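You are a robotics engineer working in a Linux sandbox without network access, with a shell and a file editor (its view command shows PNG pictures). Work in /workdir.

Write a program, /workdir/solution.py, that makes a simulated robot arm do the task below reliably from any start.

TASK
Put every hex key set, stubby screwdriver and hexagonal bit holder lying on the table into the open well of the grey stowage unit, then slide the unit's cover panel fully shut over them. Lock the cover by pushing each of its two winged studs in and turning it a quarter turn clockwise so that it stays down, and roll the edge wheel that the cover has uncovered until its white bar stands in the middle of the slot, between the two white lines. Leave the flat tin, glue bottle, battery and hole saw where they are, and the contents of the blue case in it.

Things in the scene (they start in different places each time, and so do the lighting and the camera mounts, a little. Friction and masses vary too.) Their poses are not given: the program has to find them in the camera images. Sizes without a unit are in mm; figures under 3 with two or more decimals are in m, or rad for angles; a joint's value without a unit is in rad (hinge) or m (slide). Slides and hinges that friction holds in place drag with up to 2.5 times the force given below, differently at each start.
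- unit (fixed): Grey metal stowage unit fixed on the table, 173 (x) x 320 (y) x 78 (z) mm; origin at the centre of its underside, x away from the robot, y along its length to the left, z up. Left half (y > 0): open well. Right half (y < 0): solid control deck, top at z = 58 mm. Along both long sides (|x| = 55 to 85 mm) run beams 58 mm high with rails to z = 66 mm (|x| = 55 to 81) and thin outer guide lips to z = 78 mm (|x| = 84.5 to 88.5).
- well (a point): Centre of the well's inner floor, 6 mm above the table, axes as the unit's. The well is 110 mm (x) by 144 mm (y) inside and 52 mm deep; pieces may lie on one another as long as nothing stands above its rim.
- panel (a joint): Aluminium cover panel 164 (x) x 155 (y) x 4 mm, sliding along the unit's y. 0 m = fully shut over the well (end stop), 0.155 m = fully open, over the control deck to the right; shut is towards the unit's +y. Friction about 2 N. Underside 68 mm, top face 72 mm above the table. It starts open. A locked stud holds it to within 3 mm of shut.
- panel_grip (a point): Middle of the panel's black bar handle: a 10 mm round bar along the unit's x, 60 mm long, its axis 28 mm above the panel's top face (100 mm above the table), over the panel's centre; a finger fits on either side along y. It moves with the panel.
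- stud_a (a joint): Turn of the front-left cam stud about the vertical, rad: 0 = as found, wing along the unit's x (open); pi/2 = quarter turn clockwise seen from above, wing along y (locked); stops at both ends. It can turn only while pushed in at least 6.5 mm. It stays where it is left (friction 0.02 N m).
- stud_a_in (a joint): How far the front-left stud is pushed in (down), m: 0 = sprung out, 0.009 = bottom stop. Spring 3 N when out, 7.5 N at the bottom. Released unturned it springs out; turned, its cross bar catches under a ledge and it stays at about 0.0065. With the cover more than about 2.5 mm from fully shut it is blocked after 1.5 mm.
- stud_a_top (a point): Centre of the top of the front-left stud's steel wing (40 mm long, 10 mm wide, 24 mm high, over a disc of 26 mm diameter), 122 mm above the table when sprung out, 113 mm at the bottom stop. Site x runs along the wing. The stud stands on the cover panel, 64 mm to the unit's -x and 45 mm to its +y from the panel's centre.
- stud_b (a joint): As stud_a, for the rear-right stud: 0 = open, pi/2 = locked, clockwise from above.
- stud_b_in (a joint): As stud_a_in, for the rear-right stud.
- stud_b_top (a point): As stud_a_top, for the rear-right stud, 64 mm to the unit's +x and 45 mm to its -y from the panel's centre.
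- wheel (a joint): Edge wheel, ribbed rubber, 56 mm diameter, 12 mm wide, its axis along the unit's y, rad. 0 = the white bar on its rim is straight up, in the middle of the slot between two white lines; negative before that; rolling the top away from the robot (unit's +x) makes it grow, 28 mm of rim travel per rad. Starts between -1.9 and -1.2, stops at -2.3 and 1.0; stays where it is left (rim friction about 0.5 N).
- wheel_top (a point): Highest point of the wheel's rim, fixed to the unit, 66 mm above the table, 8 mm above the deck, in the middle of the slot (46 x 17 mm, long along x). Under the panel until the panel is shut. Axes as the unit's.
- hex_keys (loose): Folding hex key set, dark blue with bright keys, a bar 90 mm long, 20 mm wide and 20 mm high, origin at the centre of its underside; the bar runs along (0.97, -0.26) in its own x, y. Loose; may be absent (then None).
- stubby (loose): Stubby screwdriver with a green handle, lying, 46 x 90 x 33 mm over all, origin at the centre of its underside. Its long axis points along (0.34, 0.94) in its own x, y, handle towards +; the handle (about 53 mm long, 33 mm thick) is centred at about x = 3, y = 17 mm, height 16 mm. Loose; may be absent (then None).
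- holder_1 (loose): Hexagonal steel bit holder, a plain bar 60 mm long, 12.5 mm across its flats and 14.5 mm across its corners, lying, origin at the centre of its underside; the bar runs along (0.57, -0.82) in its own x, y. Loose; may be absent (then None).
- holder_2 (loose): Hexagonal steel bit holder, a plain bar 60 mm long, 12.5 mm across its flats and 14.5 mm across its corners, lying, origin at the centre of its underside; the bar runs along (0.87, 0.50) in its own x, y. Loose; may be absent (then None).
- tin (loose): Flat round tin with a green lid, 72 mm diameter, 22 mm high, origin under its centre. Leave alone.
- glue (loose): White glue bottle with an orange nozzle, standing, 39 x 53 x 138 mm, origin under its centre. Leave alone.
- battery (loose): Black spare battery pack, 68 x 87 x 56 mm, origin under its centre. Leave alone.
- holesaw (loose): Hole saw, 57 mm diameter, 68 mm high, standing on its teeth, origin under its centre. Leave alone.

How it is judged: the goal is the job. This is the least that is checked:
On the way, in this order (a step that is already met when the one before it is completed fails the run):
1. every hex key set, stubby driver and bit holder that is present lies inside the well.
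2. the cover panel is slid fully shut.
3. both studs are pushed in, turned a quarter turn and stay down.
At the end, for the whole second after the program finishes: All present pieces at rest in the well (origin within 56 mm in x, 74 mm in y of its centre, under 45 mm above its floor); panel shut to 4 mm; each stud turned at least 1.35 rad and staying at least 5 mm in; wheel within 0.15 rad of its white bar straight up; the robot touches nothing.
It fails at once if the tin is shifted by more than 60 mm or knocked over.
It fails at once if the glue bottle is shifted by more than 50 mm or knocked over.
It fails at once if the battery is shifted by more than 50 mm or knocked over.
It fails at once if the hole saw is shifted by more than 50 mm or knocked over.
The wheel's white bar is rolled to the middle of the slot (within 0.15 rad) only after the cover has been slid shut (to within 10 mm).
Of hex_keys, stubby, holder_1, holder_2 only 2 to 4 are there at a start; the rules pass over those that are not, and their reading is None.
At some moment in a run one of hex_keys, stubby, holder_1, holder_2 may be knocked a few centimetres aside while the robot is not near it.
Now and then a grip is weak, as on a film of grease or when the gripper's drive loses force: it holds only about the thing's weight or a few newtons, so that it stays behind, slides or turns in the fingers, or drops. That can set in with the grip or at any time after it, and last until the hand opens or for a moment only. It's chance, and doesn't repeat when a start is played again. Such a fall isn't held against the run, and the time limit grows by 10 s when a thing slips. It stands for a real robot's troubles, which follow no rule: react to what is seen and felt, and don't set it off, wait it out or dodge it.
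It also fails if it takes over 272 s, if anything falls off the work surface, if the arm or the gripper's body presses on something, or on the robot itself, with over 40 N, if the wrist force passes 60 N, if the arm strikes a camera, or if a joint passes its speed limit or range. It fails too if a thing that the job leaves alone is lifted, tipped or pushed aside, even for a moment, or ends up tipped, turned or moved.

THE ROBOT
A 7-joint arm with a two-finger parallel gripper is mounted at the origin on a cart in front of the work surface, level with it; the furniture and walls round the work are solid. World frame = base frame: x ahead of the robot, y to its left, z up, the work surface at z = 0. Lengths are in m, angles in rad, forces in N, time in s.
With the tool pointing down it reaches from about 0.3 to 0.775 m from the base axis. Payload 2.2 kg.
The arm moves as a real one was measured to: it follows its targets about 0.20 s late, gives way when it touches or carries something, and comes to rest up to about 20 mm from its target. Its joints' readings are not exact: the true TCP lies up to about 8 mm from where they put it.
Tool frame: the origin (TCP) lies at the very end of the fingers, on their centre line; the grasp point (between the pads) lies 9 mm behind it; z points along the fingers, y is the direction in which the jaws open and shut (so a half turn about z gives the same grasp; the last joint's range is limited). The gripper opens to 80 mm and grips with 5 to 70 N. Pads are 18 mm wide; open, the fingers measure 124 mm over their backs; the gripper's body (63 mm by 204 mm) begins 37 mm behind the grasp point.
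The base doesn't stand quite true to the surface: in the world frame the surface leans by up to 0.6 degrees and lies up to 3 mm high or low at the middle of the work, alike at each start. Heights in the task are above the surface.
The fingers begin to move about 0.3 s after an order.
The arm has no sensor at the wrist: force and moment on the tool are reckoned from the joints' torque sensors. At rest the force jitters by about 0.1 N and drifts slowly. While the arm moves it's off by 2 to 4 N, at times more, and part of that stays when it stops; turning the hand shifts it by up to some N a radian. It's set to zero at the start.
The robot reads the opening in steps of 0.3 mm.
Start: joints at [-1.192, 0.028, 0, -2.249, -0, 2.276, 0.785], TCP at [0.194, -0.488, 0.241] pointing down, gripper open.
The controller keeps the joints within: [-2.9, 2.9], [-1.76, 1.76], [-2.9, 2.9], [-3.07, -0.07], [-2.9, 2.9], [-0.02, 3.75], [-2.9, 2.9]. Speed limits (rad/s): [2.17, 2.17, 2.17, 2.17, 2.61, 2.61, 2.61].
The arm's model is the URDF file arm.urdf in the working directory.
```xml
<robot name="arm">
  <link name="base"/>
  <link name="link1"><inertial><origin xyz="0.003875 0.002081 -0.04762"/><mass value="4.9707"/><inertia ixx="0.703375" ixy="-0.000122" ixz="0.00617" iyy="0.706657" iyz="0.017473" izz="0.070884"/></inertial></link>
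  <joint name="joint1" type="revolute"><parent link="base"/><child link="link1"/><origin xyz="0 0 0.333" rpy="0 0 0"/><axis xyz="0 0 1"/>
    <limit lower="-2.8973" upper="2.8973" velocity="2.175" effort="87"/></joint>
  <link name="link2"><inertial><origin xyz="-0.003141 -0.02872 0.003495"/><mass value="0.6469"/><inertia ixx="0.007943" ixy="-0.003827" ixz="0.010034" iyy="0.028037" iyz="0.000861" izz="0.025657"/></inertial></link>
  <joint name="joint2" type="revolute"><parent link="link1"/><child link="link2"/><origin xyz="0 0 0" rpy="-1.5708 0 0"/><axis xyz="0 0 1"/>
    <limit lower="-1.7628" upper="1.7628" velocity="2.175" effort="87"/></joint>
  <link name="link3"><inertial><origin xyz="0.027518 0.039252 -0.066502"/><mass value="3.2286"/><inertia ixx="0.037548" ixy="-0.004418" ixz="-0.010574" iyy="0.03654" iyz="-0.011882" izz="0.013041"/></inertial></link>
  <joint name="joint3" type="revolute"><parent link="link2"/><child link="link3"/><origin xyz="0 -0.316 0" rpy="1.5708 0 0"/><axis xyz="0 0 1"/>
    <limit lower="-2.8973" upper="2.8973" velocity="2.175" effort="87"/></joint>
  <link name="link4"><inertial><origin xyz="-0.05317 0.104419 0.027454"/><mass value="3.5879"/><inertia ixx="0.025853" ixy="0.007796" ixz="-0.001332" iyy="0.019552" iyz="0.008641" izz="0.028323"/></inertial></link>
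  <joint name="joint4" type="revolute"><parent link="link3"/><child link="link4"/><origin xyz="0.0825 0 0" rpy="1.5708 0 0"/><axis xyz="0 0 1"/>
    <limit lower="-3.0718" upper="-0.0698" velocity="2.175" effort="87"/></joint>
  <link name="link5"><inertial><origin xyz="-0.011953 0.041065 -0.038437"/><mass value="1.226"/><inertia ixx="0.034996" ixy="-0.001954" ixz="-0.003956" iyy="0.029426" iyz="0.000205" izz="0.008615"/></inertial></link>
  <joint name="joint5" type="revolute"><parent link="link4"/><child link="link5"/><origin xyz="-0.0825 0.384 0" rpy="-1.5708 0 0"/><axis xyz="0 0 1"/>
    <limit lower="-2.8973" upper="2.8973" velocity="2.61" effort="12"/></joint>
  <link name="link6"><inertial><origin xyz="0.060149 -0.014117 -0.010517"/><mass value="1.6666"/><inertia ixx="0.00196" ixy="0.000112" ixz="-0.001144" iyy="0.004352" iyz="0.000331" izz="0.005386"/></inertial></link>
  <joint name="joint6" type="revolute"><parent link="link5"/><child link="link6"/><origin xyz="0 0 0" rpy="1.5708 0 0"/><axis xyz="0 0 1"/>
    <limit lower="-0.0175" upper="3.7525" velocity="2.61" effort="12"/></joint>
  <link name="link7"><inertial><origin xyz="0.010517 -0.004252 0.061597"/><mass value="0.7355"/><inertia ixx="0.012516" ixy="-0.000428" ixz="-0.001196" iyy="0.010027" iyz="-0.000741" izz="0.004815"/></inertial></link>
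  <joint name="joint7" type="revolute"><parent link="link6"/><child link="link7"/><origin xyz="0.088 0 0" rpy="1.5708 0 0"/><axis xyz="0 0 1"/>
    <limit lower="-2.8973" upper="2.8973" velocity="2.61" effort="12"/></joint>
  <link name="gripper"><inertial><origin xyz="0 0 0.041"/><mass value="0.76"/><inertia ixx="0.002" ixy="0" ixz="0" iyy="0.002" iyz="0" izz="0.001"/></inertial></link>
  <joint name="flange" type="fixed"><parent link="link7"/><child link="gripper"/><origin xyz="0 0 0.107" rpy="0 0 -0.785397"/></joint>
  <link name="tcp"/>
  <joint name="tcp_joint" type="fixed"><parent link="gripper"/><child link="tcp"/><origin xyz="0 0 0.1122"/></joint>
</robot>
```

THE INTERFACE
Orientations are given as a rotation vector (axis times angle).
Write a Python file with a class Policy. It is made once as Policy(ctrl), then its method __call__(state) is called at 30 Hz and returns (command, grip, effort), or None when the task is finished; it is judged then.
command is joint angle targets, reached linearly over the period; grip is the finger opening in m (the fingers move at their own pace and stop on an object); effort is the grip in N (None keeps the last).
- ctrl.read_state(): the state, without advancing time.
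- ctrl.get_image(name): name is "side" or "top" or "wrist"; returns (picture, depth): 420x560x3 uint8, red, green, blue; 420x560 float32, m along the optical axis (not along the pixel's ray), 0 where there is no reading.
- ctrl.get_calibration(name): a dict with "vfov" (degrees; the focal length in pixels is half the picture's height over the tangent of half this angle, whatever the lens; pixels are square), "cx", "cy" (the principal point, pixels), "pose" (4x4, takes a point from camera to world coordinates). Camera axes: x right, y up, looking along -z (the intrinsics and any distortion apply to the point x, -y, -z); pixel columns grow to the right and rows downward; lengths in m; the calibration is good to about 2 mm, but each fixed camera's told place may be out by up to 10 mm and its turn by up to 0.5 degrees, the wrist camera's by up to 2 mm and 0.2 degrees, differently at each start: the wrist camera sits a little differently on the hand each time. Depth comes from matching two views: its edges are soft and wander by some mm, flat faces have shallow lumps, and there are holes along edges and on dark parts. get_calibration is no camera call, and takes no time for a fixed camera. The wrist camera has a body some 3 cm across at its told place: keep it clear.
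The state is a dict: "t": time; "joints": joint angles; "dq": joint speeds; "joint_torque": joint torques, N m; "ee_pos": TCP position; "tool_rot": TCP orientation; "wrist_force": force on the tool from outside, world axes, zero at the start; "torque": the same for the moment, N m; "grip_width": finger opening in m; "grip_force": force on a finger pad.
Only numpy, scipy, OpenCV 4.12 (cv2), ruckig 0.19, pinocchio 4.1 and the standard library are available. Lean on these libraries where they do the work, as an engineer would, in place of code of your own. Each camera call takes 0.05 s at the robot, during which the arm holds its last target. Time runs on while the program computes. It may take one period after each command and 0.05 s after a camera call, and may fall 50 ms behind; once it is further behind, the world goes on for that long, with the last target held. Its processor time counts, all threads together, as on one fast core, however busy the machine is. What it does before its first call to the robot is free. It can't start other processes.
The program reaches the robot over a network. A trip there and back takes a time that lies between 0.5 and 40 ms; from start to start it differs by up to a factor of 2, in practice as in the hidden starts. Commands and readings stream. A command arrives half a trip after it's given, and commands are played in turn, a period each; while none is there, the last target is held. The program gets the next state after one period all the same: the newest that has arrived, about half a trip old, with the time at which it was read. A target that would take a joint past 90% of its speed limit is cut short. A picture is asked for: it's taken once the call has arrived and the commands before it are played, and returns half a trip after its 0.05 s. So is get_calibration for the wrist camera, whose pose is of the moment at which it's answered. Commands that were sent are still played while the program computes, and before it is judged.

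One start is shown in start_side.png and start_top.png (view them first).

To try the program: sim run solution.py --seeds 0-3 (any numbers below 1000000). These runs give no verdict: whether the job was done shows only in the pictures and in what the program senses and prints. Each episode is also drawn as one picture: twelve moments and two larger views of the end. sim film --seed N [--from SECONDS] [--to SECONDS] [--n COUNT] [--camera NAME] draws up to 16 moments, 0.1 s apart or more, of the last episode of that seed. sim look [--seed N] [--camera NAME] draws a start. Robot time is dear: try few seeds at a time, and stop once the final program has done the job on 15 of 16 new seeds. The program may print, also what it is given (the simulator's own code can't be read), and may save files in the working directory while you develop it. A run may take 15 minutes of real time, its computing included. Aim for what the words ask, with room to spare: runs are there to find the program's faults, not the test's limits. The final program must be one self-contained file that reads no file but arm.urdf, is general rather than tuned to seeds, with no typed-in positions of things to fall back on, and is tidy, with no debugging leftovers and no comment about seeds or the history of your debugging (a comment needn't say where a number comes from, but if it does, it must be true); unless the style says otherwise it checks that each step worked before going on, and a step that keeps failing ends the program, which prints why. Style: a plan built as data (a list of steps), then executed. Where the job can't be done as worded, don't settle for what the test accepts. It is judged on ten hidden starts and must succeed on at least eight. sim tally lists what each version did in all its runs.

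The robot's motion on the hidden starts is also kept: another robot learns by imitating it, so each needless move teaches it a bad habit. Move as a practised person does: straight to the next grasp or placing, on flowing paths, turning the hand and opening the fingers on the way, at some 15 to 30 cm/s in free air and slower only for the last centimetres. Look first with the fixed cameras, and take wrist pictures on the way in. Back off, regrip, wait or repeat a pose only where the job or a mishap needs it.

```bash
cd /workdir; ls -la; sim --help; nproc; python3 -V
```

View /workdir/start_side.png

View /workdir/start_top.png

```text
total 788
drwxr-xr-x  3 agent agent   4096 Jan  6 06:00 .
drwxr-xr-x 23 root  root    4096 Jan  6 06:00 ..
-rw-r--r--  1 agent agent   3571 Jan  1  1970 arm.urdf
drwxr-xr-x  2 agent agent   4096 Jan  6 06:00 pics
-rw-r--r--  1 agent agent 400924 Jan  1  1970 start_side.png
-rw-r--r--  1 agent agent 386906 Jan  1  1970 start_top.png
usage: sim [-h] {run,look,film,tally} ...

positional arguments:
  {run,look,film,tally}

options:
  -h, --help            show this help message and exit
4
Python 3.13.15
```

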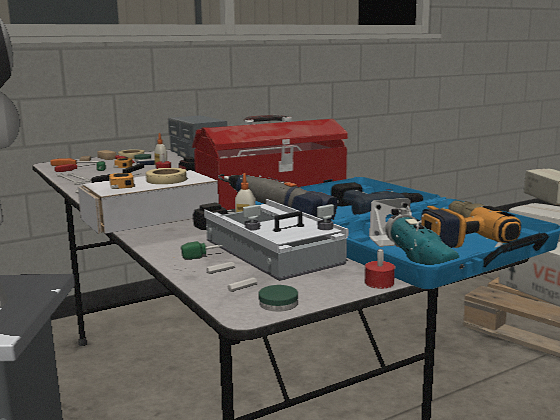

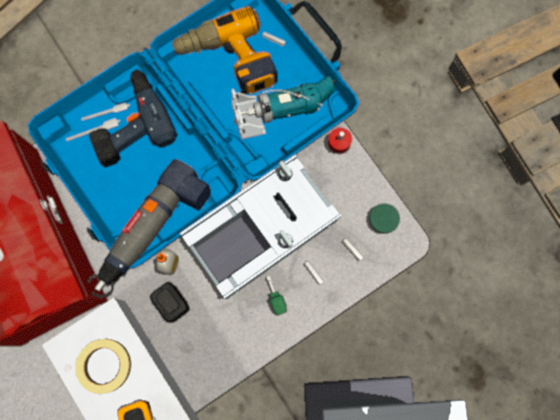

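```bash
cd /workdir; for c in run look film tally; do sim $c --help; done; ls pics; sim tally; python3 -c "
import numpy, scipy, cv2, ruckig, pinocchio; print('ok')
import matplotlib"
```

```bash
cd /workdir; for s in 1 2 3 4 5 6; do sim look --seed $s --camera top; done; sim look --seed 1 --camera wrist; ls pics
```

```text
usage: sim run [-h] [--seeds SEEDS] [--film] program

positional arguments:
  program

options:
  -h, --help     show this help message and exit
  --seeds SEEDS
  --film
usage: sim look [-h] [--seed SEED] [--camera CAMERA]

options:
  -h, --help       show this help message and exit
  --seed SEED
  --camera CAMERA
usage: sim film [-h] [--seed SEED] [--from START] [--to STOP] [--n N]
                [--camera CAMERA]

options:
  -h, --help       show this help message and exit
  --seed SEED
  --from START
  --to STOP
  --n N
  --camera CAMERA
usage: sim tally [-h] [program]

positional arguments:
  program

options:
  -h, --help  show this help message and exit
no runs yet
ok
Traceback (most recent call last):
  File "<string>", line 3, in <module>
    import matplotlib
ModuleNotFoundError: No module named 'matplotlib'
```

```text
picture: /workdir/pics/look_1.png
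picture: /workdir/pics/look_2.png
picture: /workdir/pics/look_3.png
picture: /workdir/pics/look_4.png
picture: /workdir/pics/look_5.png
picture: /workdir/pics/look_6.png
picture: /workdir/pics/look_7.png
look_1.png
look_2.png
look_3.png
look_4.png
look_5.png
look_6.png
look_7.png
```

```bash
cd /workdir; python3 -c "
import cv2,numpy as np
a=[cv2.imread(f'pics/look_{i}.png') for i in range(1,8)]
print([x.shape for x in a])
cv2.imwrite('m.png',np.vstack([np.hstack(a[:3]),np.hstack(a[3:6])]))"
```

View /workdir/m.png

View /workdir/pics/look_7.png

```text
[(420, 560, 3), (420, 560, 3), (420, 560, 3), (420, 560, 3), (420, 560, 3), (420, 560, 3), (420, 560, 3)]
```

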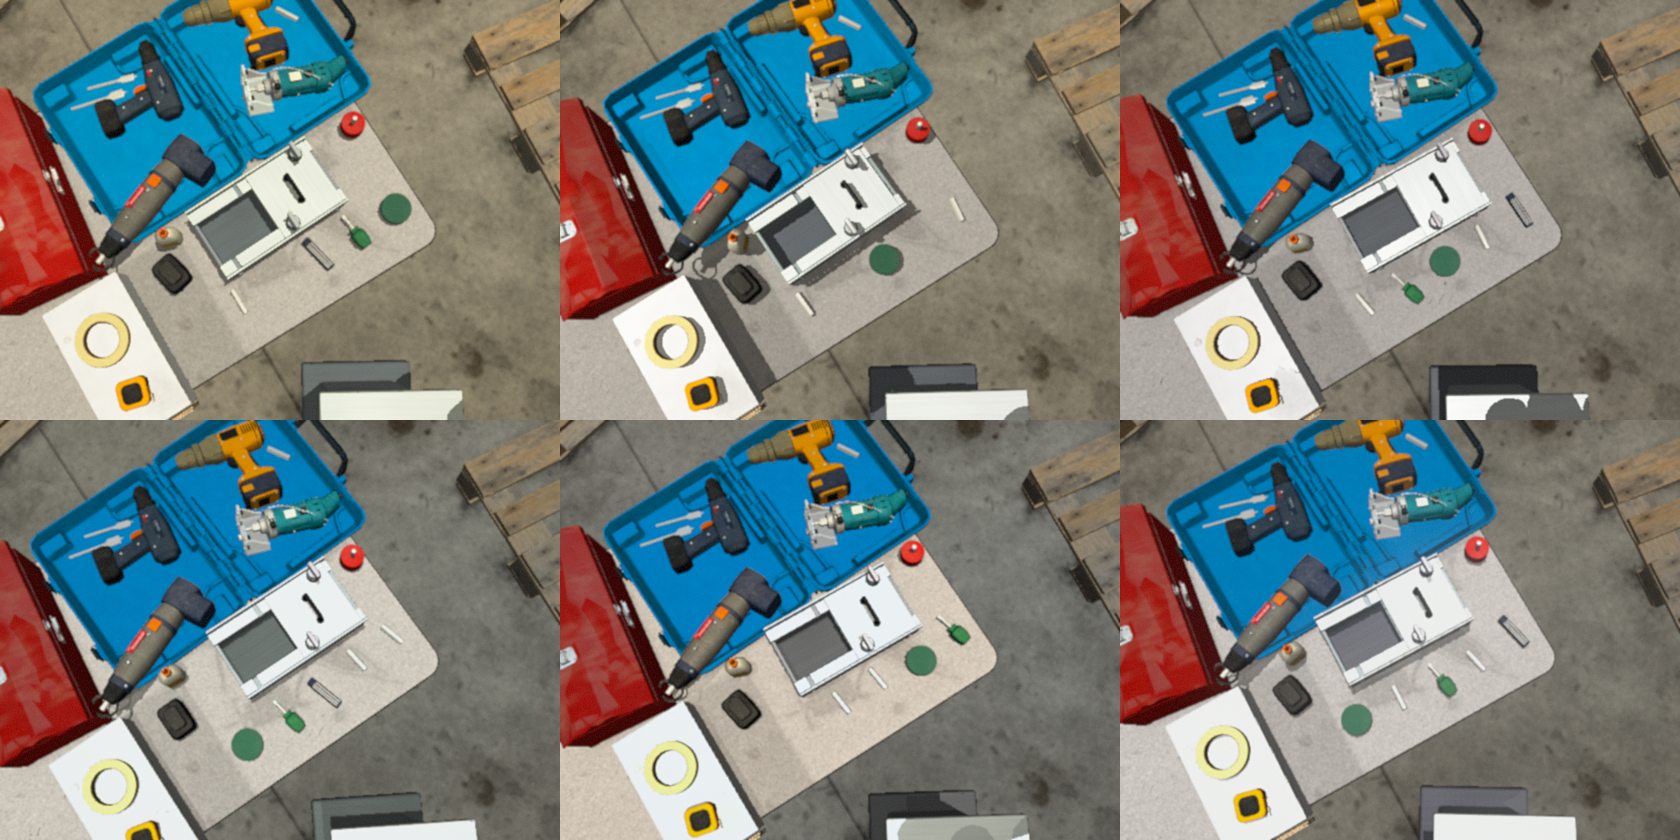

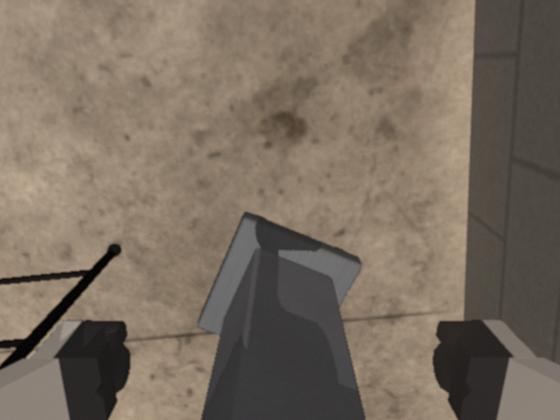

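```bash
cd /workdir; mkdir -p d; cat > grab.py <<'E'
import numpy as np, pickle, time, os
class Policy:
    def __init__(s,c):
        d={'state':c.read_state()}
        for n in ('top','side','wrist'):
            d[n]=(*c.get_image(n),c.get_calibration(n))
        d['top2']=(*c.get_image('top'),c.get_calibration('top'))
        f='d/g_%d.pkl'%(time.time()*1000)
        pickle.dump(d,open(f,'wb'))
        print(f,d['state'],[d[n][2] for n in ('top','side','wrist')])
    def __call__(s,st): return None
E
sim run grab.py --seeds 1-6; ls d
```

```text
seed 1: ran (1.57 s)
  peaks (forces smoothed over 0.04 s; joint_speed as a share of its limit): {'wrist_N': 0.06, 'joint_speed': 0.0}
  printed:
    d/g_1799215278475.pkl {'t': 0.0, 'joints': array([-1.19209954e+00,  3.26244132e-02,  1.00436943e-04, -2.25105593e+00,
            7.87734620e-07,  2.27586249e+00,  7.85398740e-01]), 'dq': array([-0.0027504 , -0.0006791 ,  0.00368683,  0.00251564,  0.00215979,
            0.00274074,  0.00151941]), 'joint_torque': array([ 7.01317871e-03, -3.04902228e+01,  1.14372716e-01,  2.16380398e+01,
            5.02565278e-01,  2.54468985e+00,  5.80425417e-02]), 'ee_pos': array([ 0.19358923, -0.48638121,  0.23752607]), 'tool_rot': array([-2.59629379,  1.76101842,  0.01014537]), 'wrist_force': array([0., 0., 0.]), 'torque': array([ 0.00226113, -0.00517337,  0.00153059]), 'grip_force': 0.0, 'grip_width': 0.080442} [{'vfov': 38.70200738291184, 'cx': 286.54342070001934, 'cy': 209.42704768718036, 'pose': array([[-0.01888336,  0.98364299, -0.17913648,  0.30695729],
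           [-0.99978329, -0.01700669,  0.01200622,  0.25401809],
           [ 0.00876332,  0.17932438,  0.98375097,  1.37574394],
           [ 0.        ,  0.        ,  0.        ,  1.        ]])}, {'vfov': 37.842405274818404, 'cx': 269.8962190275849, 'cy': 209.5316238094773, 'pose': array([[ 0.9998704 ,  0.01348814, -0.00878915,  0.55020361],
           [-0.01247977,  0.30449592, -0.95243188, -1.02874318],
           [-0.01017028,  0.95241814,  0.30462479,  0.47557741],
           [ 0.        ,  0.        ,  0.        ,  1.        ]])}, {'vfov': 54.09852147278063, 'cx': 272.04427222012526, 'cy': 209.2146537865067, 'pose': array([[-9.29123987e-01,  3.51122304e-01,  1.15938542e-01,
             2.21038882e-01],
           [-3.69768058e-01, -8.82650829e-01, -2.90170805e-01,
            -5.45671351e-01],
           [ 4.47808415e-04, -3.12475025e-01,  9.49925870e-01,
             3.28737088e-01],
           [ 0.00000000e+00,  0.00000000e+00,  0.00000000e+00,
             1.00000000e+00]])}]
seed 2: ran (1.58 s)
  peaks (forces smoothed over 0.04 s; joint_speed as a share of its limit): {'wrist_N': 0.06, 'joint_speed': 0.0}
  printed:
    d/g_1799215277196.pkl {'t': 0.0, 'joints': array([-1.19209595e+00,  3.26245045e-02,  1.02152628e-04, -2.25105352e+00,
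           -2.11453655e-06,  2.27586463e+00,  7.85400518e-01]), 'dq': array([ 0.00196416,  0.00059435,  0.0021535 , -0.00257232,  0.00176579,
            0.0011122 ,  0.00053281]), 'joint_torque': array([ 4.62597577e-04, -3.05296679e+01,  5.01449141e-02,  2.15864155e+01,
            4.76057869e-01,  2.53110146e+00,  1.22323938e-02]), 'ee_pos': array([ 0.19359205, -0.48638164,  0.23752724]), 'tool_rot': array([-2.59630213,  1.76101381,  0.01014151]), 'wrist_force': array([0., 0., 0.]), 'torque': array([ 0.00056946,  0.0029709 , -0.00161806]), 'grip_force': 0.0, 'grip_width': 0.080442} [{'vfov': 38.70200738291184, 'cx': 286.54342070001934, 'cy': 209.42704768718036, 'pose': array([[-0.02952536,  0.97937585, -0.19987795,  0.29666942],
           [-0.99956273, -0.02925152,  0.00432374,  0.2448505 ],
           [-0.00161216,  0.1999182 ,  0.97981126,  1.40913677],
           [ 0.        ,  0.        ,  0.        ,  1.        ]])}, {'vfov': 37.842405274818404, 'cx': 269.8962190275849, 'cy': 209.5316238094773, 'pose': array([[ 0.99974715,  0.0164427 , -0.0153389 ,  0.55639762],
           [-0.01921099,  0.27002714, -0.96266104, -1.03136552],
           [-0.01168683,  0.9627123 ,  0.27027474,  0.47140535],
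           [ 0.        ,  0.        ,  0.        ,  1.        ]])}, {'vfov': 54.09852147278063, 'cx': 272.04427222012526, 'cy': 209.2146537865067, 'pose': array([[-9.29123901e-01,  3.51122414e-01,  1.15938892e-01,
             2.21038679e-01],
           [-3.69768273e-01, -8.82650595e-01, -2.90171244e-01,
            -5.45671043e-01],
           [ 4.47904431e-04, -3.12475562e-01,  9.49925693e-01,
             3.28737288e-01],
           [ 0.00000000e+00,  0.00000000e+00,  0.00000000e+00,
             1.00000000e+00]])}]
seed 3: ran (1.57 s)
  peaks (forces smoothed over 0.04 s; joint_speed as a share of its limit): {'wrist_N': 0.06, 'joint_speed': 0.0}
  printed:
    d/g_1799215278356.pkl {'t': 0.0, 'joints': array([-1.19209854e+00,  3.26240246e-02,  9.94882572e-05, -2.25105382e+00,
            4.37802434e-06,  2.27586109e+00,  7.85401359e-01]), 'dq': array([ 0.00029814,  0.00122426, -0.00038907, -0.0018292 ,  0.00021948,
           -0.00162392,  0.00011659]), 'joint_torque': array([  0.04409225, -30.51131662,   0.07258108,  21.54716951,
             0.47494063,   2.55604455,   0.06701137]), 'ee_pos': array([ 0.19358984, -0.4863816 ,  0.23752705]), 'tool_rot': array([-2.59628815,  1.76102389,  0.01014159]), 'wrist_force': array([0., 0., 0.]), 'torque': array([-0.00150488, -0.00209206, -0.00319912]), 'grip_force': 0.0, 'grip_width': 0.080442} [{'vfov': 38.70200738291184, 'cx': 286.54342070001934, 'cy': 209.42704768718036, 'pose': array([[-0.01214242,  0.98248899, -0.18592458,  0.31146604],
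           [-0.99991284, -0.01096667,  0.00735099,  0.24462558],
           [ 0.00518329,  0.18599764,  0.98253652,  1.40324088],
           [ 0.        ,  0.        ,  0.        ,  1.        ]])}, {'vfov': 37.842405274818404, 'cx': 269.8962190275849, 'cy': 209.5316238094773, 'pose': array([[ 0.99921739, -0.02194899, -0.03290659,  0.53204794],
           [-0.02496532,  0.29533292, -0.95506816, -1.03205741],
           [ 0.03068119,  0.95514224,  0.29455383,  0.4687575 ],
           [ 0.        ,  0.        ,  0.        ,  1.        ]])}, {'vfov': 54.09852147278063, 'cx': 272.04427222012526, 'cy': 209.2146537865067, 'pose': array([[-9.29123987e-01,  3.51122304e-01,  1.15938542e-01,
             2.21038110e-01],
           [-3.69768058e-01, -8.82650829e-01, -2.90170805e-01,
            -5.45671776e-01],
           [ 4.47808415e-04, -3.12475025e-01,  9.49925870e-01,
             3.28737101e-01],
           [ 0.00000000e+00,  0.00000000e+00,  0.00000000e+00,
             1.00000000e+00]])}]
seed 4: ran (1.59 s)
  peaks (forces smoothed over 0.04 s; joint_speed as a share of its limit): {'wrist_N': 0.06, 'joint_speed': 0.0}
  printed:
    d/g_1799215278218.pkl {'t': 0.0, 'joints': array([-1.19209891e+00,  3.26245255e-02,  1.01399347e-04, -2.25105169e+00,
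            1.34419219e-06,  2.27586091e+00,  7.85395570e-01]), 'dq': array([-0.00094825, -0.0019599 , -0.00122448,  0.00050725,  0.00144359,
           -0.00032127,  0.00010832]), 'joint_torque': array([ 1.58845064e-02, -3.05644469e+01,  5.68770468e-02,  2.15942964e+01,
            4.55391294e-01,  2.58767564e+00,  1.82198644e-03]), 'ee_pos': array([ 0.19359057, -0.48638215,  0.2375277 ]), 'tool_rot': array([-2.59629854,  1.76101331,  0.01014167]), 'wrist_force': array([0., 0., 0.]), 'torque': array([ 0.0059421 , -0.00426787,  0.00638114]), 'grip_force': 0.0, 'grip_width': 0.080442} [{'vfov': 38.70200738291184, 'cx': 286.54342070001934, 'cy': 209.42704768718036, 'pose': array([[-0.0762453 ,  0.97588768, -0.20452358,  0.30997786],
           [-0.99708801, -0.07432137,  0.01708345,  0.2516025 ],
           [ 0.00147105,  0.20523055,  0.97871255,  1.37061879],
           [ 0.        ,  0.        ,  0.        ,  1.        ]])}, {'vfov': 37.842405274818404, 'cx': 269.8962190275849, 'cy': 209.5316238094773, 'pose': array([[ 0.99956169, -0.01542766, -0.02526697,  0.53903459],
           [-0.01988104,  0.28258467, -0.95903631, -1.02884463],
           [ 0.02193574,  0.95911829,  0.28215409,  0.47622977],
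           [ 0.        ,  0.        ,  0.        ,  1.        ]])}, {'vfov': 54.09852147278063, 'cx': 272.04427222012526, 'cy': 209.2146537865067, 'pose': array([[-9.29123980e-01,  3.51122228e-01,  1.15938820e-01,
             2.21039308e-01],
           [-3.69768074e-01, -8.82650709e-01, -2.90171151e-01,
            -5.45671065e-01],
           [ 4.47940667e-04, -3.12475449e-01,  9.49925730e-01,
             3.28736911e-01],
           [ 0.00000000e+00,  0.00000000e+00,  0.00000000e+00,
             1.00000000e+00]])}]
seed 5: ran (1.59 s)
  peaks (forces smoothed over 0.04 s; joint_speed as a share of its limit): {'wrist_N': 0.06, 'joint_speed': 0.0}
  printed:
    d/g_1799215283019.pkl {'t': 0.0, 'joints': array([-1.19209834e+00,  3.26216970e-02,  1.00705716e-04, -2.25105789e+00,
            1.85094289e-06,  2.27585756e+00,  7.85394762e-01]), 'dq': array([-0.00159092, -0.00337178,  0.00121135, -0.00029524,  0.00162634,
           -0.00370738, -0.00174218]), 'joint_torque': array([  0.03380879, -30.57488448,   0.09626325,  21.5273889 ,
             0.44763656,   2.52042897,   0.07625237]), 'ee_pos': array([ 0.19358945, -0.48637936,  0.23752622]), 'tool_rot': array([-2.59629545,  1.76101053,  0.01015007]), 'wrist_force': array([0., 0., 0.]), 'torque': array([-0.00050218,  0.00134417,  0.00215471]), 'grip_force': 0.0, 'grip_width': 0.080442} [{'vfov': 38.70200738291184, 'cx': 286.54342070001934, 'cy': 209.42704768718036, 'pose': array([[-0.03979523,  0.97675331, -0.21064024,  0.28559166],
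           [-0.99919762, -0.03794634,  0.01281373,  0.25131436],
           [ 0.00452283,  0.21098115,  0.97747967,  1.40175716],
           [ 0.        ,  0.        ,  0.        ,  1.        ]])}, {'vfov': 37.842405274818404, 'cx': 269.8962190275849, 'cy': 209.5316238094773, 'pose': array([[ 9.99862036e-01,  1.60399066e-02,  4.31620565e-03,
             5.58982368e-01],
           [-2.33937165e-04,  2.73420524e-01, -9.61894569e-01,
            -1.03942512e+00],
           [-1.66088382e-02,  9.61760853e-01,  2.73386555e-01,
             4.63780632e-01],
           [ 0.00000000e+00,  0.00000000e+00,  0.00000000e+00,
             1.00000000e+00]])}, {'vfov': 54.09852147278063, 'cx': 272.04427222012526, 'cy': 209.2146537865067, 'pose': array([[-9.29123980e-01,  3.51122228e-01,  1.15938820e-01,
             2.21037888e-01],
           [-3.69768074e-01, -8.82650709e-01, -2.90171151e-01,
            -5.45671349e-01],
           [ 4.47940667e-04, -3.12475449e-01,  9.49925730e-01,
             3.28737468e-01],
           [ 0.00000000e+00,  0.00000000e+00,  0.00000000e+00,
             1.00000000e+00]])}]
seed 6: ran (1.56 s)
  peaks (forces smoothed over 0.04 s; joint_speed as a share of its limit): {'wrist_N': 0.06, 'joint_speed': 0.0}
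  printed:
    d/g_1799215283984.pkl {'t': 0.0, 'joints': array([-1.19210245e+00,  3.26212588e-02,  1.00609364e-04, -2.25105497e+00,
           -3.00105815e-06,  2.27586417e+00,  7.85399377e-01]), 'dq': array([ 0.00018496, -0.00220976, -0.00077772,  0.00074333,  0.0008691 ,
           -0.00051627,  0.00041057]), 'joint_torque': array([ 5.23284090e-02, -3.04924497e+01,  9.55476041e-02,  2.15945933e+01,
            4.28647518e-01,  2.55312927e+00,  2.80390444e-02]), 'ee_pos': array([ 0.19358791, -0.48638288,  0.23752828]), 'tool_rot': array([-2.59629765,  1.76102276,  0.01014039]), 'wrist_force': array([0., 0., 0.]), 'torque': array([0.00261419, 0.00095133, 0.00121248]), 'grip_force': 0.0, 'grip_width': 0.080442} [{'vfov': 38.70200738291184, 'cx': 286.54342070001934, 'cy': 209.42704768718036, 'pose': array([[ 0.02507505,  0.98034873, -0.19567222,  0.29159534],
           [-0.99963762,  0.02650592,  0.00469706,  0.23362024],
           [ 0.00979123,  0.19548353,  0.98065811,  1.40567177],
           [ 0.        ,  0.        ,  0.        ,  1.        ]])}, {'vfov': 37.842405274818404, 'cx': 269.8962190275849, 'cy': 209.5316238094773, 'pose': array([[ 0.99966938, -0.00377166, -0.02543417,  0.53370882],
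           [-0.0232578 ,  0.28913677, -0.95700523, -1.03459582],
           [ 0.01096345,  0.95728037,  0.28895346,  0.47927872],
           [ 0.        ,  0.        ,  0.        ,  1.        ]])}, {'vfov': 54.09852147278063, 'cx': 272.04427222012526, 'cy': 209.2146537865067, 'pose': array([[-9.29123919e-01,  3.51122375e-01,  1.15938863e-01,
             2.21038642e-01],
           [-3.69768227e-01, -8.82650669e-01, -2.90171077e-01,
            -5.45671487e-01],
           [ 4.47956963e-04, -3.12475397e-01,  9.49925748e-01,
             3.28736937e-01],
           [ 0.00000000e+00,  0.00000000e+00,  0.00000000e+00,
             1.00000000e+00]])}]
6 run
g_1799215277196.pkl
g_1799215278218.pkl
g_1799215278356.pkl
g_1799215278475.pkl
g_1799215283019.pkl
g_1799215283984.pkl
```

```bash
cd /workdir; cd d; mv g_1799215278475.pkl g1.pkl; mv g_1799215277196.pkl g2.pkl; mv g_1799215278356.pkl g3.pkl; mv g_1799215278218.pkl g4.pkl; mv g_1799215283019.pkl g5.pkl; mv g_1799215283984.pkl g6.pkl; cd ..
cat > u.py <<'E'
import numpy as np, cv2, pickle
def cloud(rgb,dep,cal):
    f=210/np.tan(np.radians(cal['vfov'])/2)
    v,u=np.mgrid[:420,:560]
    P=np.stack([(u-cal['cx'])/f*dep,-(v-cal['cy'])/f*dep,-dep],-1)
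    return P@cal['pose'][:3,:3].T+cal['pose'][:3,3]
def zcol(z,ok,lo,hi):
    c=cv2.applyColorMap(np.clip((z-lo)/(hi-lo)*255,0,255).astype(np.uint8),cv2.COLORMAP_TURBO); c[~ok]=0; return c
E
python3 -c "
from u import *
rows=[]
for s in (1,3):
    d=pickle.load(open(f'd/g{s}.pkl','rb'))
    r,dep,cal=d['top'];P=cloud(r,dep,cal)
    sl=np.s_[110:360,140:450]
    rows.append(cv2.resize(np.hstack([r[...,::-1][sl],zcol(P[...,2],dep>0,-.015,.1)[sl]]),None,fx=3,fy=3,interpolation=cv2.INTER_NEAREST))
    print(np.std((dep-d['top2'][1])[(dep>0)&(d['top2'][1]>0)]), np.median(np.abs(dep-d['top2'][1])))
cv2.imwrite('m.png',np.vstack(rows))
r,dep,cal=d['side'];P=cloud(r,dep,cal)
cv2.imwrite('m2.png',cv2.resize(np.hstack([r[...,::-1],zcol(P[...,2],dep>0,-.015,.1)]),None,fx=1.6,fy=1.6))
r,dep,cal=d['wrist'];
print(dep[330:420:10,60:130:10])
"
```

View /workdir/m.png

View /workdir/m2.png

```text
0.00869419 0.004651904
0.009341806 0.0047935843
[[0.10923613 0.09590425 0.09601756 0.09614425 0.09644699 0.09641184
  0.        ]
 [0.09249042 0.0927138  0.09375107 0.         0.09166275 0.09317762
  0.09798636]
 [0.08850894 0.08884514 0.08907981 0.08918925 0.08843214 0.09060256
  0.09812672]
 [0.08581237 0.08718025 0.08788062 0.08687149 0.08870203 0.09096674
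  0.09832463]
 [0.085706   0.08801561 0.08818218 0.08859109 0.08818927 0.09023856
  0.09929241]
 [0.08645117 0.08886701 0.08884031 0.08942063 0.08887087 0.09315035
  0.09742834]
 [0.08762719 0.08941907 0.09018737 0.08986925 0.08984358 0.09285621
  0.        ]
 [0.08676849 0.08976077 0.09040132 0.09051749 0.09038364 0.09229176
  0.10043693]
 [0.08772466 0.09043398 0.09116213 0.09125105 0.09195545 0.0914446
  0.        ]]
```

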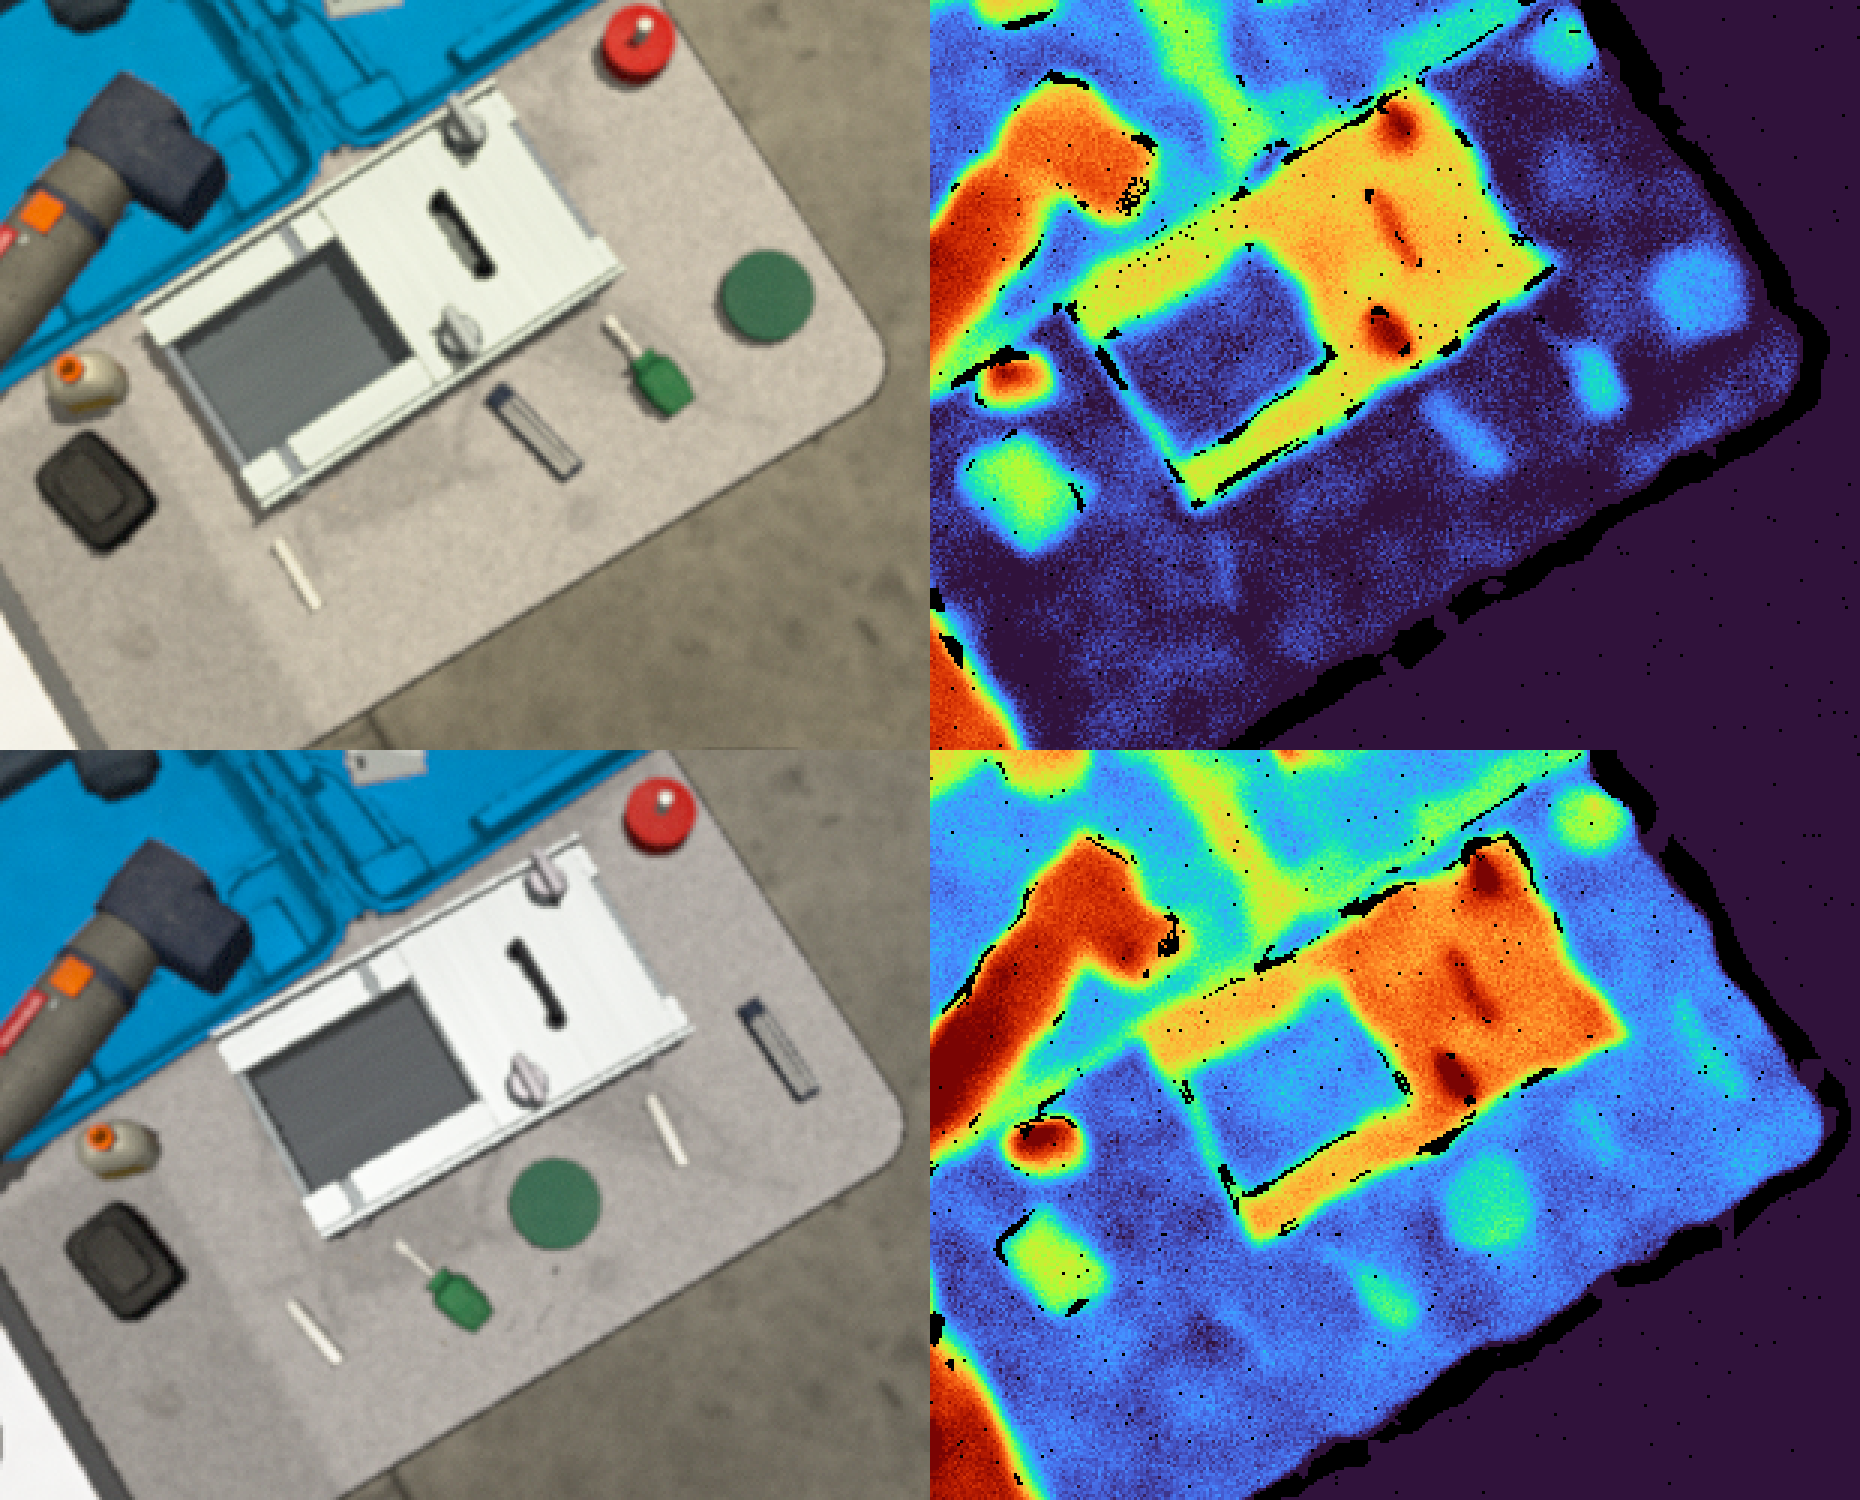

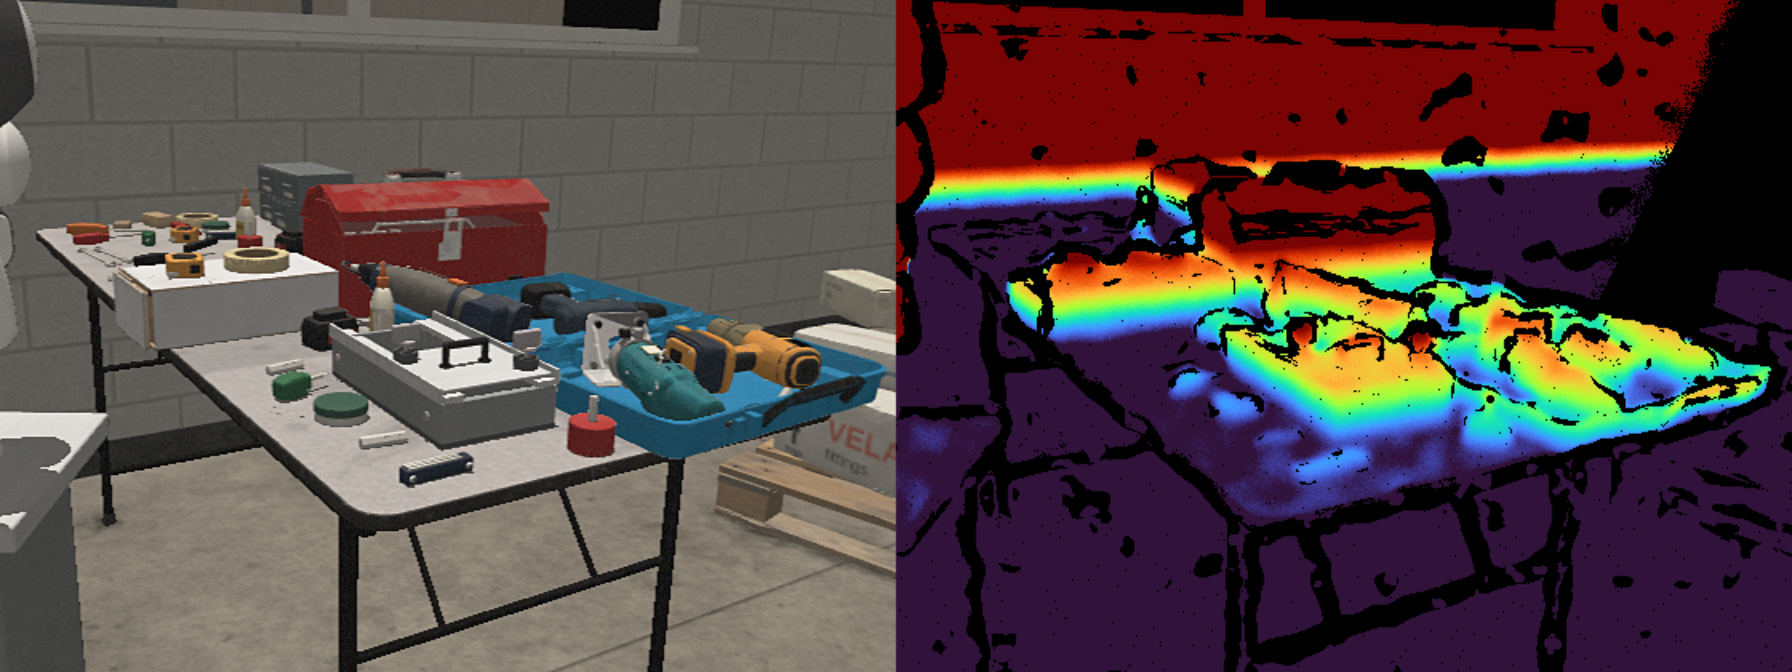

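```bash
cd /workdir; cat >> u.py <<'E'
def proj(P,cal):
    f=210/np.tan(np.radians(cal['vfov'])/2)
    C=(P-cal['pose'][:3,3])@cal['pose'][:3,:3]
    return np.stack([cal['cx']+f*C[...,0]/-C[...,2],cal['cy']-f*C[...,1]/-C[...,2]],-1)
def ortho(img,cal,z,x0,x1,y0,y1,res):
    X,Y=np.meshgrid(np.arange(x1,x0,-res),np.arange(y1,y0,-res),indexing='ij')
    uv=proj(np.stack([X,Y,X*0+z],-1),cal).astype(np.float32)
    return cv2.remap(img,uv[...,0],uv[...,1],cv2.INTER_CUBIC)
E
python3 -c "
from u import *
o=[]
for s in (1,2,3,4,5,6):
    d=pickle.load(open(f'd/g{s}.pkl','rb'))
    r,dep,cal=d['top']
    a=ortho(r[...,::-1].copy(),cal,0.0,.2,.8,-.2,.6,.001)
    for i in range(0,800,100): cv2.line(a,(i,0),(i,600),(0,255,255),1);cv2.line(a,(0,i),(800,i),(0,255,255),1)
    o.append(a)
cv2.imwrite('m.png',np.vstack([np.hstack(o[i:i+2]) for i in (0,2,4)]))
from scipy.spatial.transform import Rotation as R
T=np.eye(4);T[:3,:3]=R.from_rotvec(d['state']['tool_rot']).as_matrix();T[:3,3]=d['state']['ee_pos']
np.set_printoptions(precision=4,suppress=True);print(np.linalg.inv(T)@d['wrist'][2]['pose'])
cv2.imwrite('m2.png',np.vstack([np.hstack([pickle.load(open(f'd/g{s}.pkl','rb'))['wrist'][0][290:,:,::-1] for s in k]) for k in ((1,2),(3,4),(5,6))]))
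"
```

View /workdir/m.png

View /workdir/m2.png

```text
[[-0.      0.9523  0.305   0.0645]
 [ 1.      0.0002 -0.0004 -0.0036]
 [-0.0004  0.305  -0.9523 -0.0917]
 [ 0.      0.      0.      1.    ]]
```

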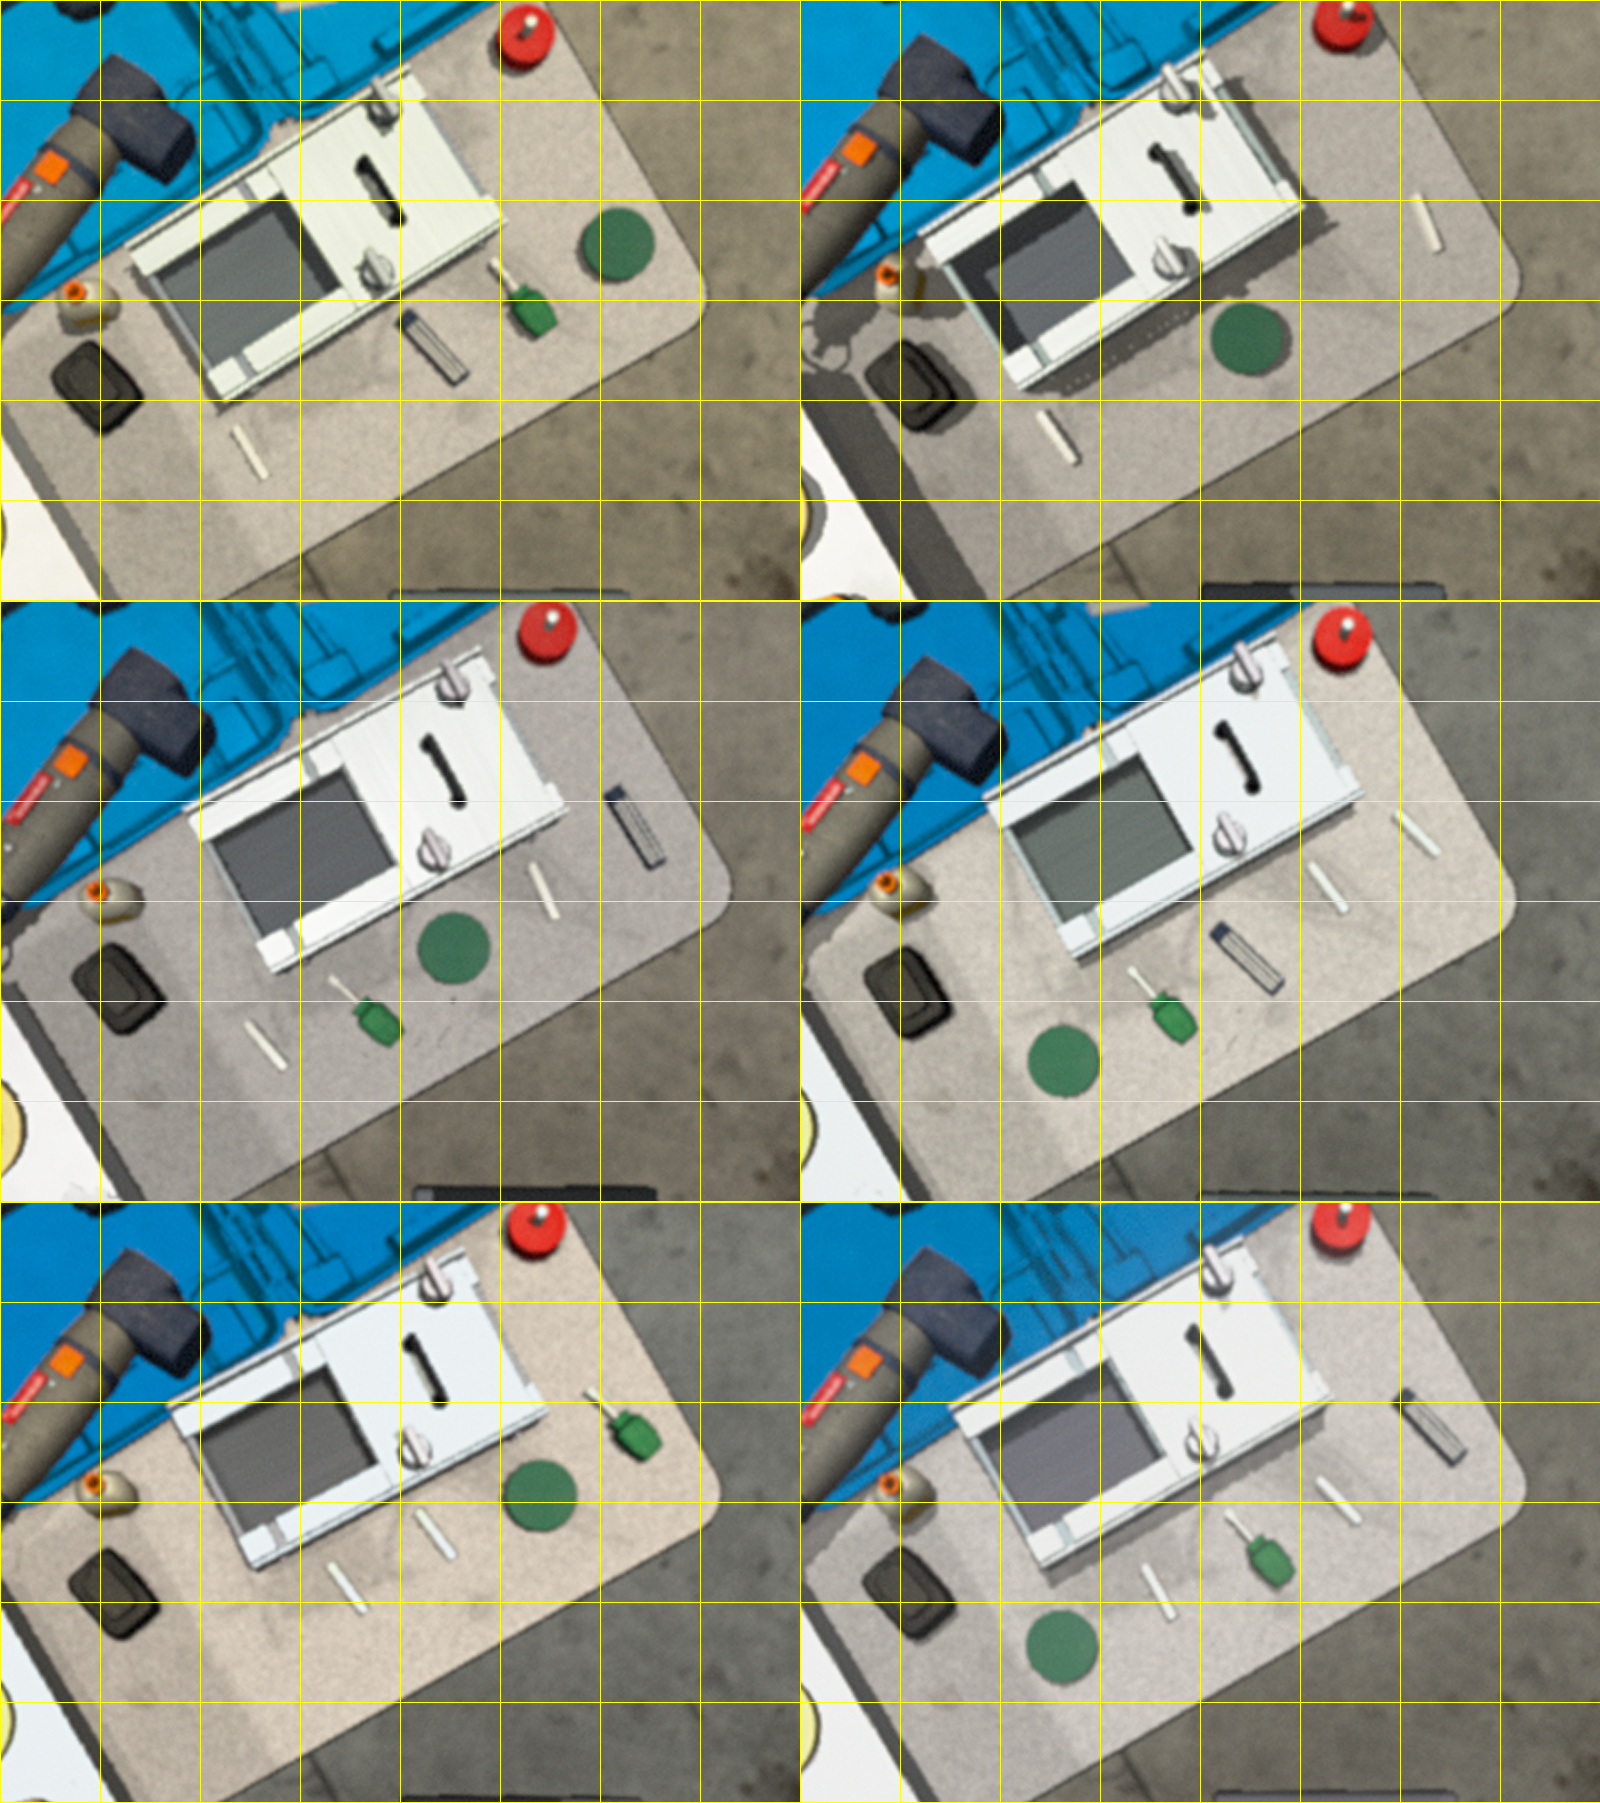

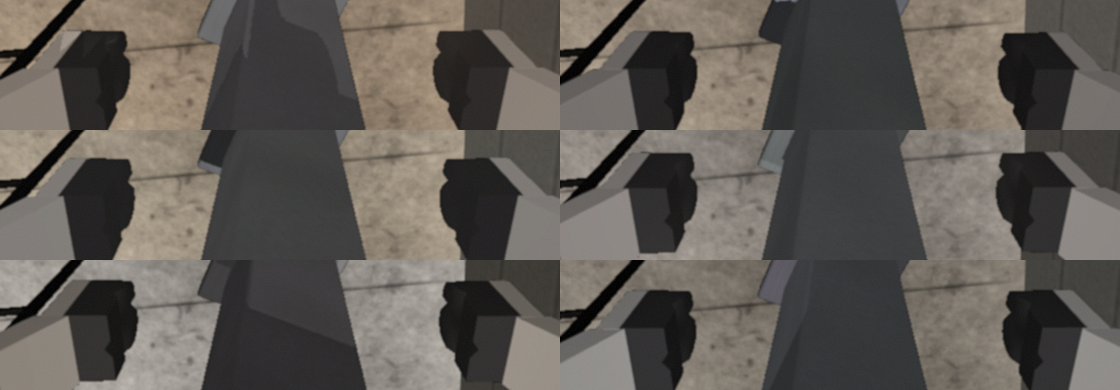

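```bash
cd /workdir; cat > survey.py <<'E'
import numpy as np, pickle, pinocchio as pin
from scipy.spatial.transform import Rotation as Rot
m=pin.buildModelFromUrdf('arm.urdf');D=m.createData();F=m.getFrameId('tcp')
def ik(p,R,q):
    q=q.copy();idx=[0,1,3,4,5,6]
    for i in range(30):
        J=pin.computeFrameJacobian(m,D,q,F,pin.LOCAL_WORLD_ALIGNED);T=pin.updateFramePlacement(m,D,F)
        e=np.r_[p-T.translation,pin.log3(R@T.rotation.T)]
        if np.abs(e).max()<1e-5:break
        q[idx]+=np.linalg.solve(J[:,idx],e)
    return q
def rot(y,t): return Rot.from_euler('ZYX',[y,-t,np.pi]).as_matrix()
class Policy:
    def __init__(s,c):
        s.c=c;s.log=[];s.pics=[];s.g=s.run();s.st=c.read_state();s.grip=.08
        s.q=s.st['joints'].copy();s.x=np.r_[s.st['ee_pos'],-1.192,0]
    def mv(s,x,T,hold=1.2):
        x=np.array(x,float);x0=s.x;n=int(T*30)
        for i in range(1,n+1):
            u=i/n;u=u**3*(10-15*u+6*u*u);s.x=x0+(x-x0)*u
            s.q=ik(s.x[:3],rot(*s.x[3:]),s.q);yield
        for i in range(int(hold*30)):yield
    def pic(s):
        a=s.c.get_image('wrist');cal=s.c.get_calibration('wrist');s.pics.append((*a,cal,s.c.read_state()))
    def run(s):
        U=lambda x,y:(0.606+x*np.cos(.5)-y*np.sin(.5),0.29+x*np.sin(.5)+y*np.cos(.5))
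        yield from s.mv([.45,-.1,.26,0,0],2.5,0.1)
        for (x,y,z,t,T) in [(-.15,-.1,.2,.3,1.5),(-.15,-.1,.12,.3,1),(-.15,0,.12,.3,1),(-.15,0,.2,0,1),(0,.08,.2,0,1.2),(0,-.077,.2,0,1.2),(0,-.077,.15,0,1),(-.064,-.032,.16,0,1),(.064,-.122,.16,0,1.2),(.064,.03,.16,0,1.2)]:
            yield from s.mv([*U(x,y),z,.5,t],T);s.pic()
        s.grip=0.
        yield from s.mv([*U(0,.08),.16,.5,0],1);s.pic()
        s.grip=.04
        for d in ([.03,0,0,0,0],[0,.03,0,0,0],[0,0,.03,0,0]):
            yield from s.mv(s.x+d,2.5,.5);yield from s.mv(s.x-d,2.5,.5)
        s.pic()
        yield from s.mv(s.x+[0,0,0,-1.57,0],1.5);s.pic()
    def __call__(s,st):
        s.st=st
        try: next(s.g)
        except StopIteration:
            pickle.dump((s.log,s.pics),open('d/survey.pkl','wb'));return None
        s.log.append((st,s.q.copy(),s.grip));return s.q,s.grip,20
E
sim run survey.py --seeds 4
```

```text
seed 4: ran (51.38 s, 0.13 s of it while the program computed)
  peaks (forces smoothed over 0.04 s; joint_speed as a share of its limit): {'wrist_N': 1.07, 'joint_speed': 0.72}
seed 4 drawn, picture: /workdir/pics/film_7_4.png
1 run
```

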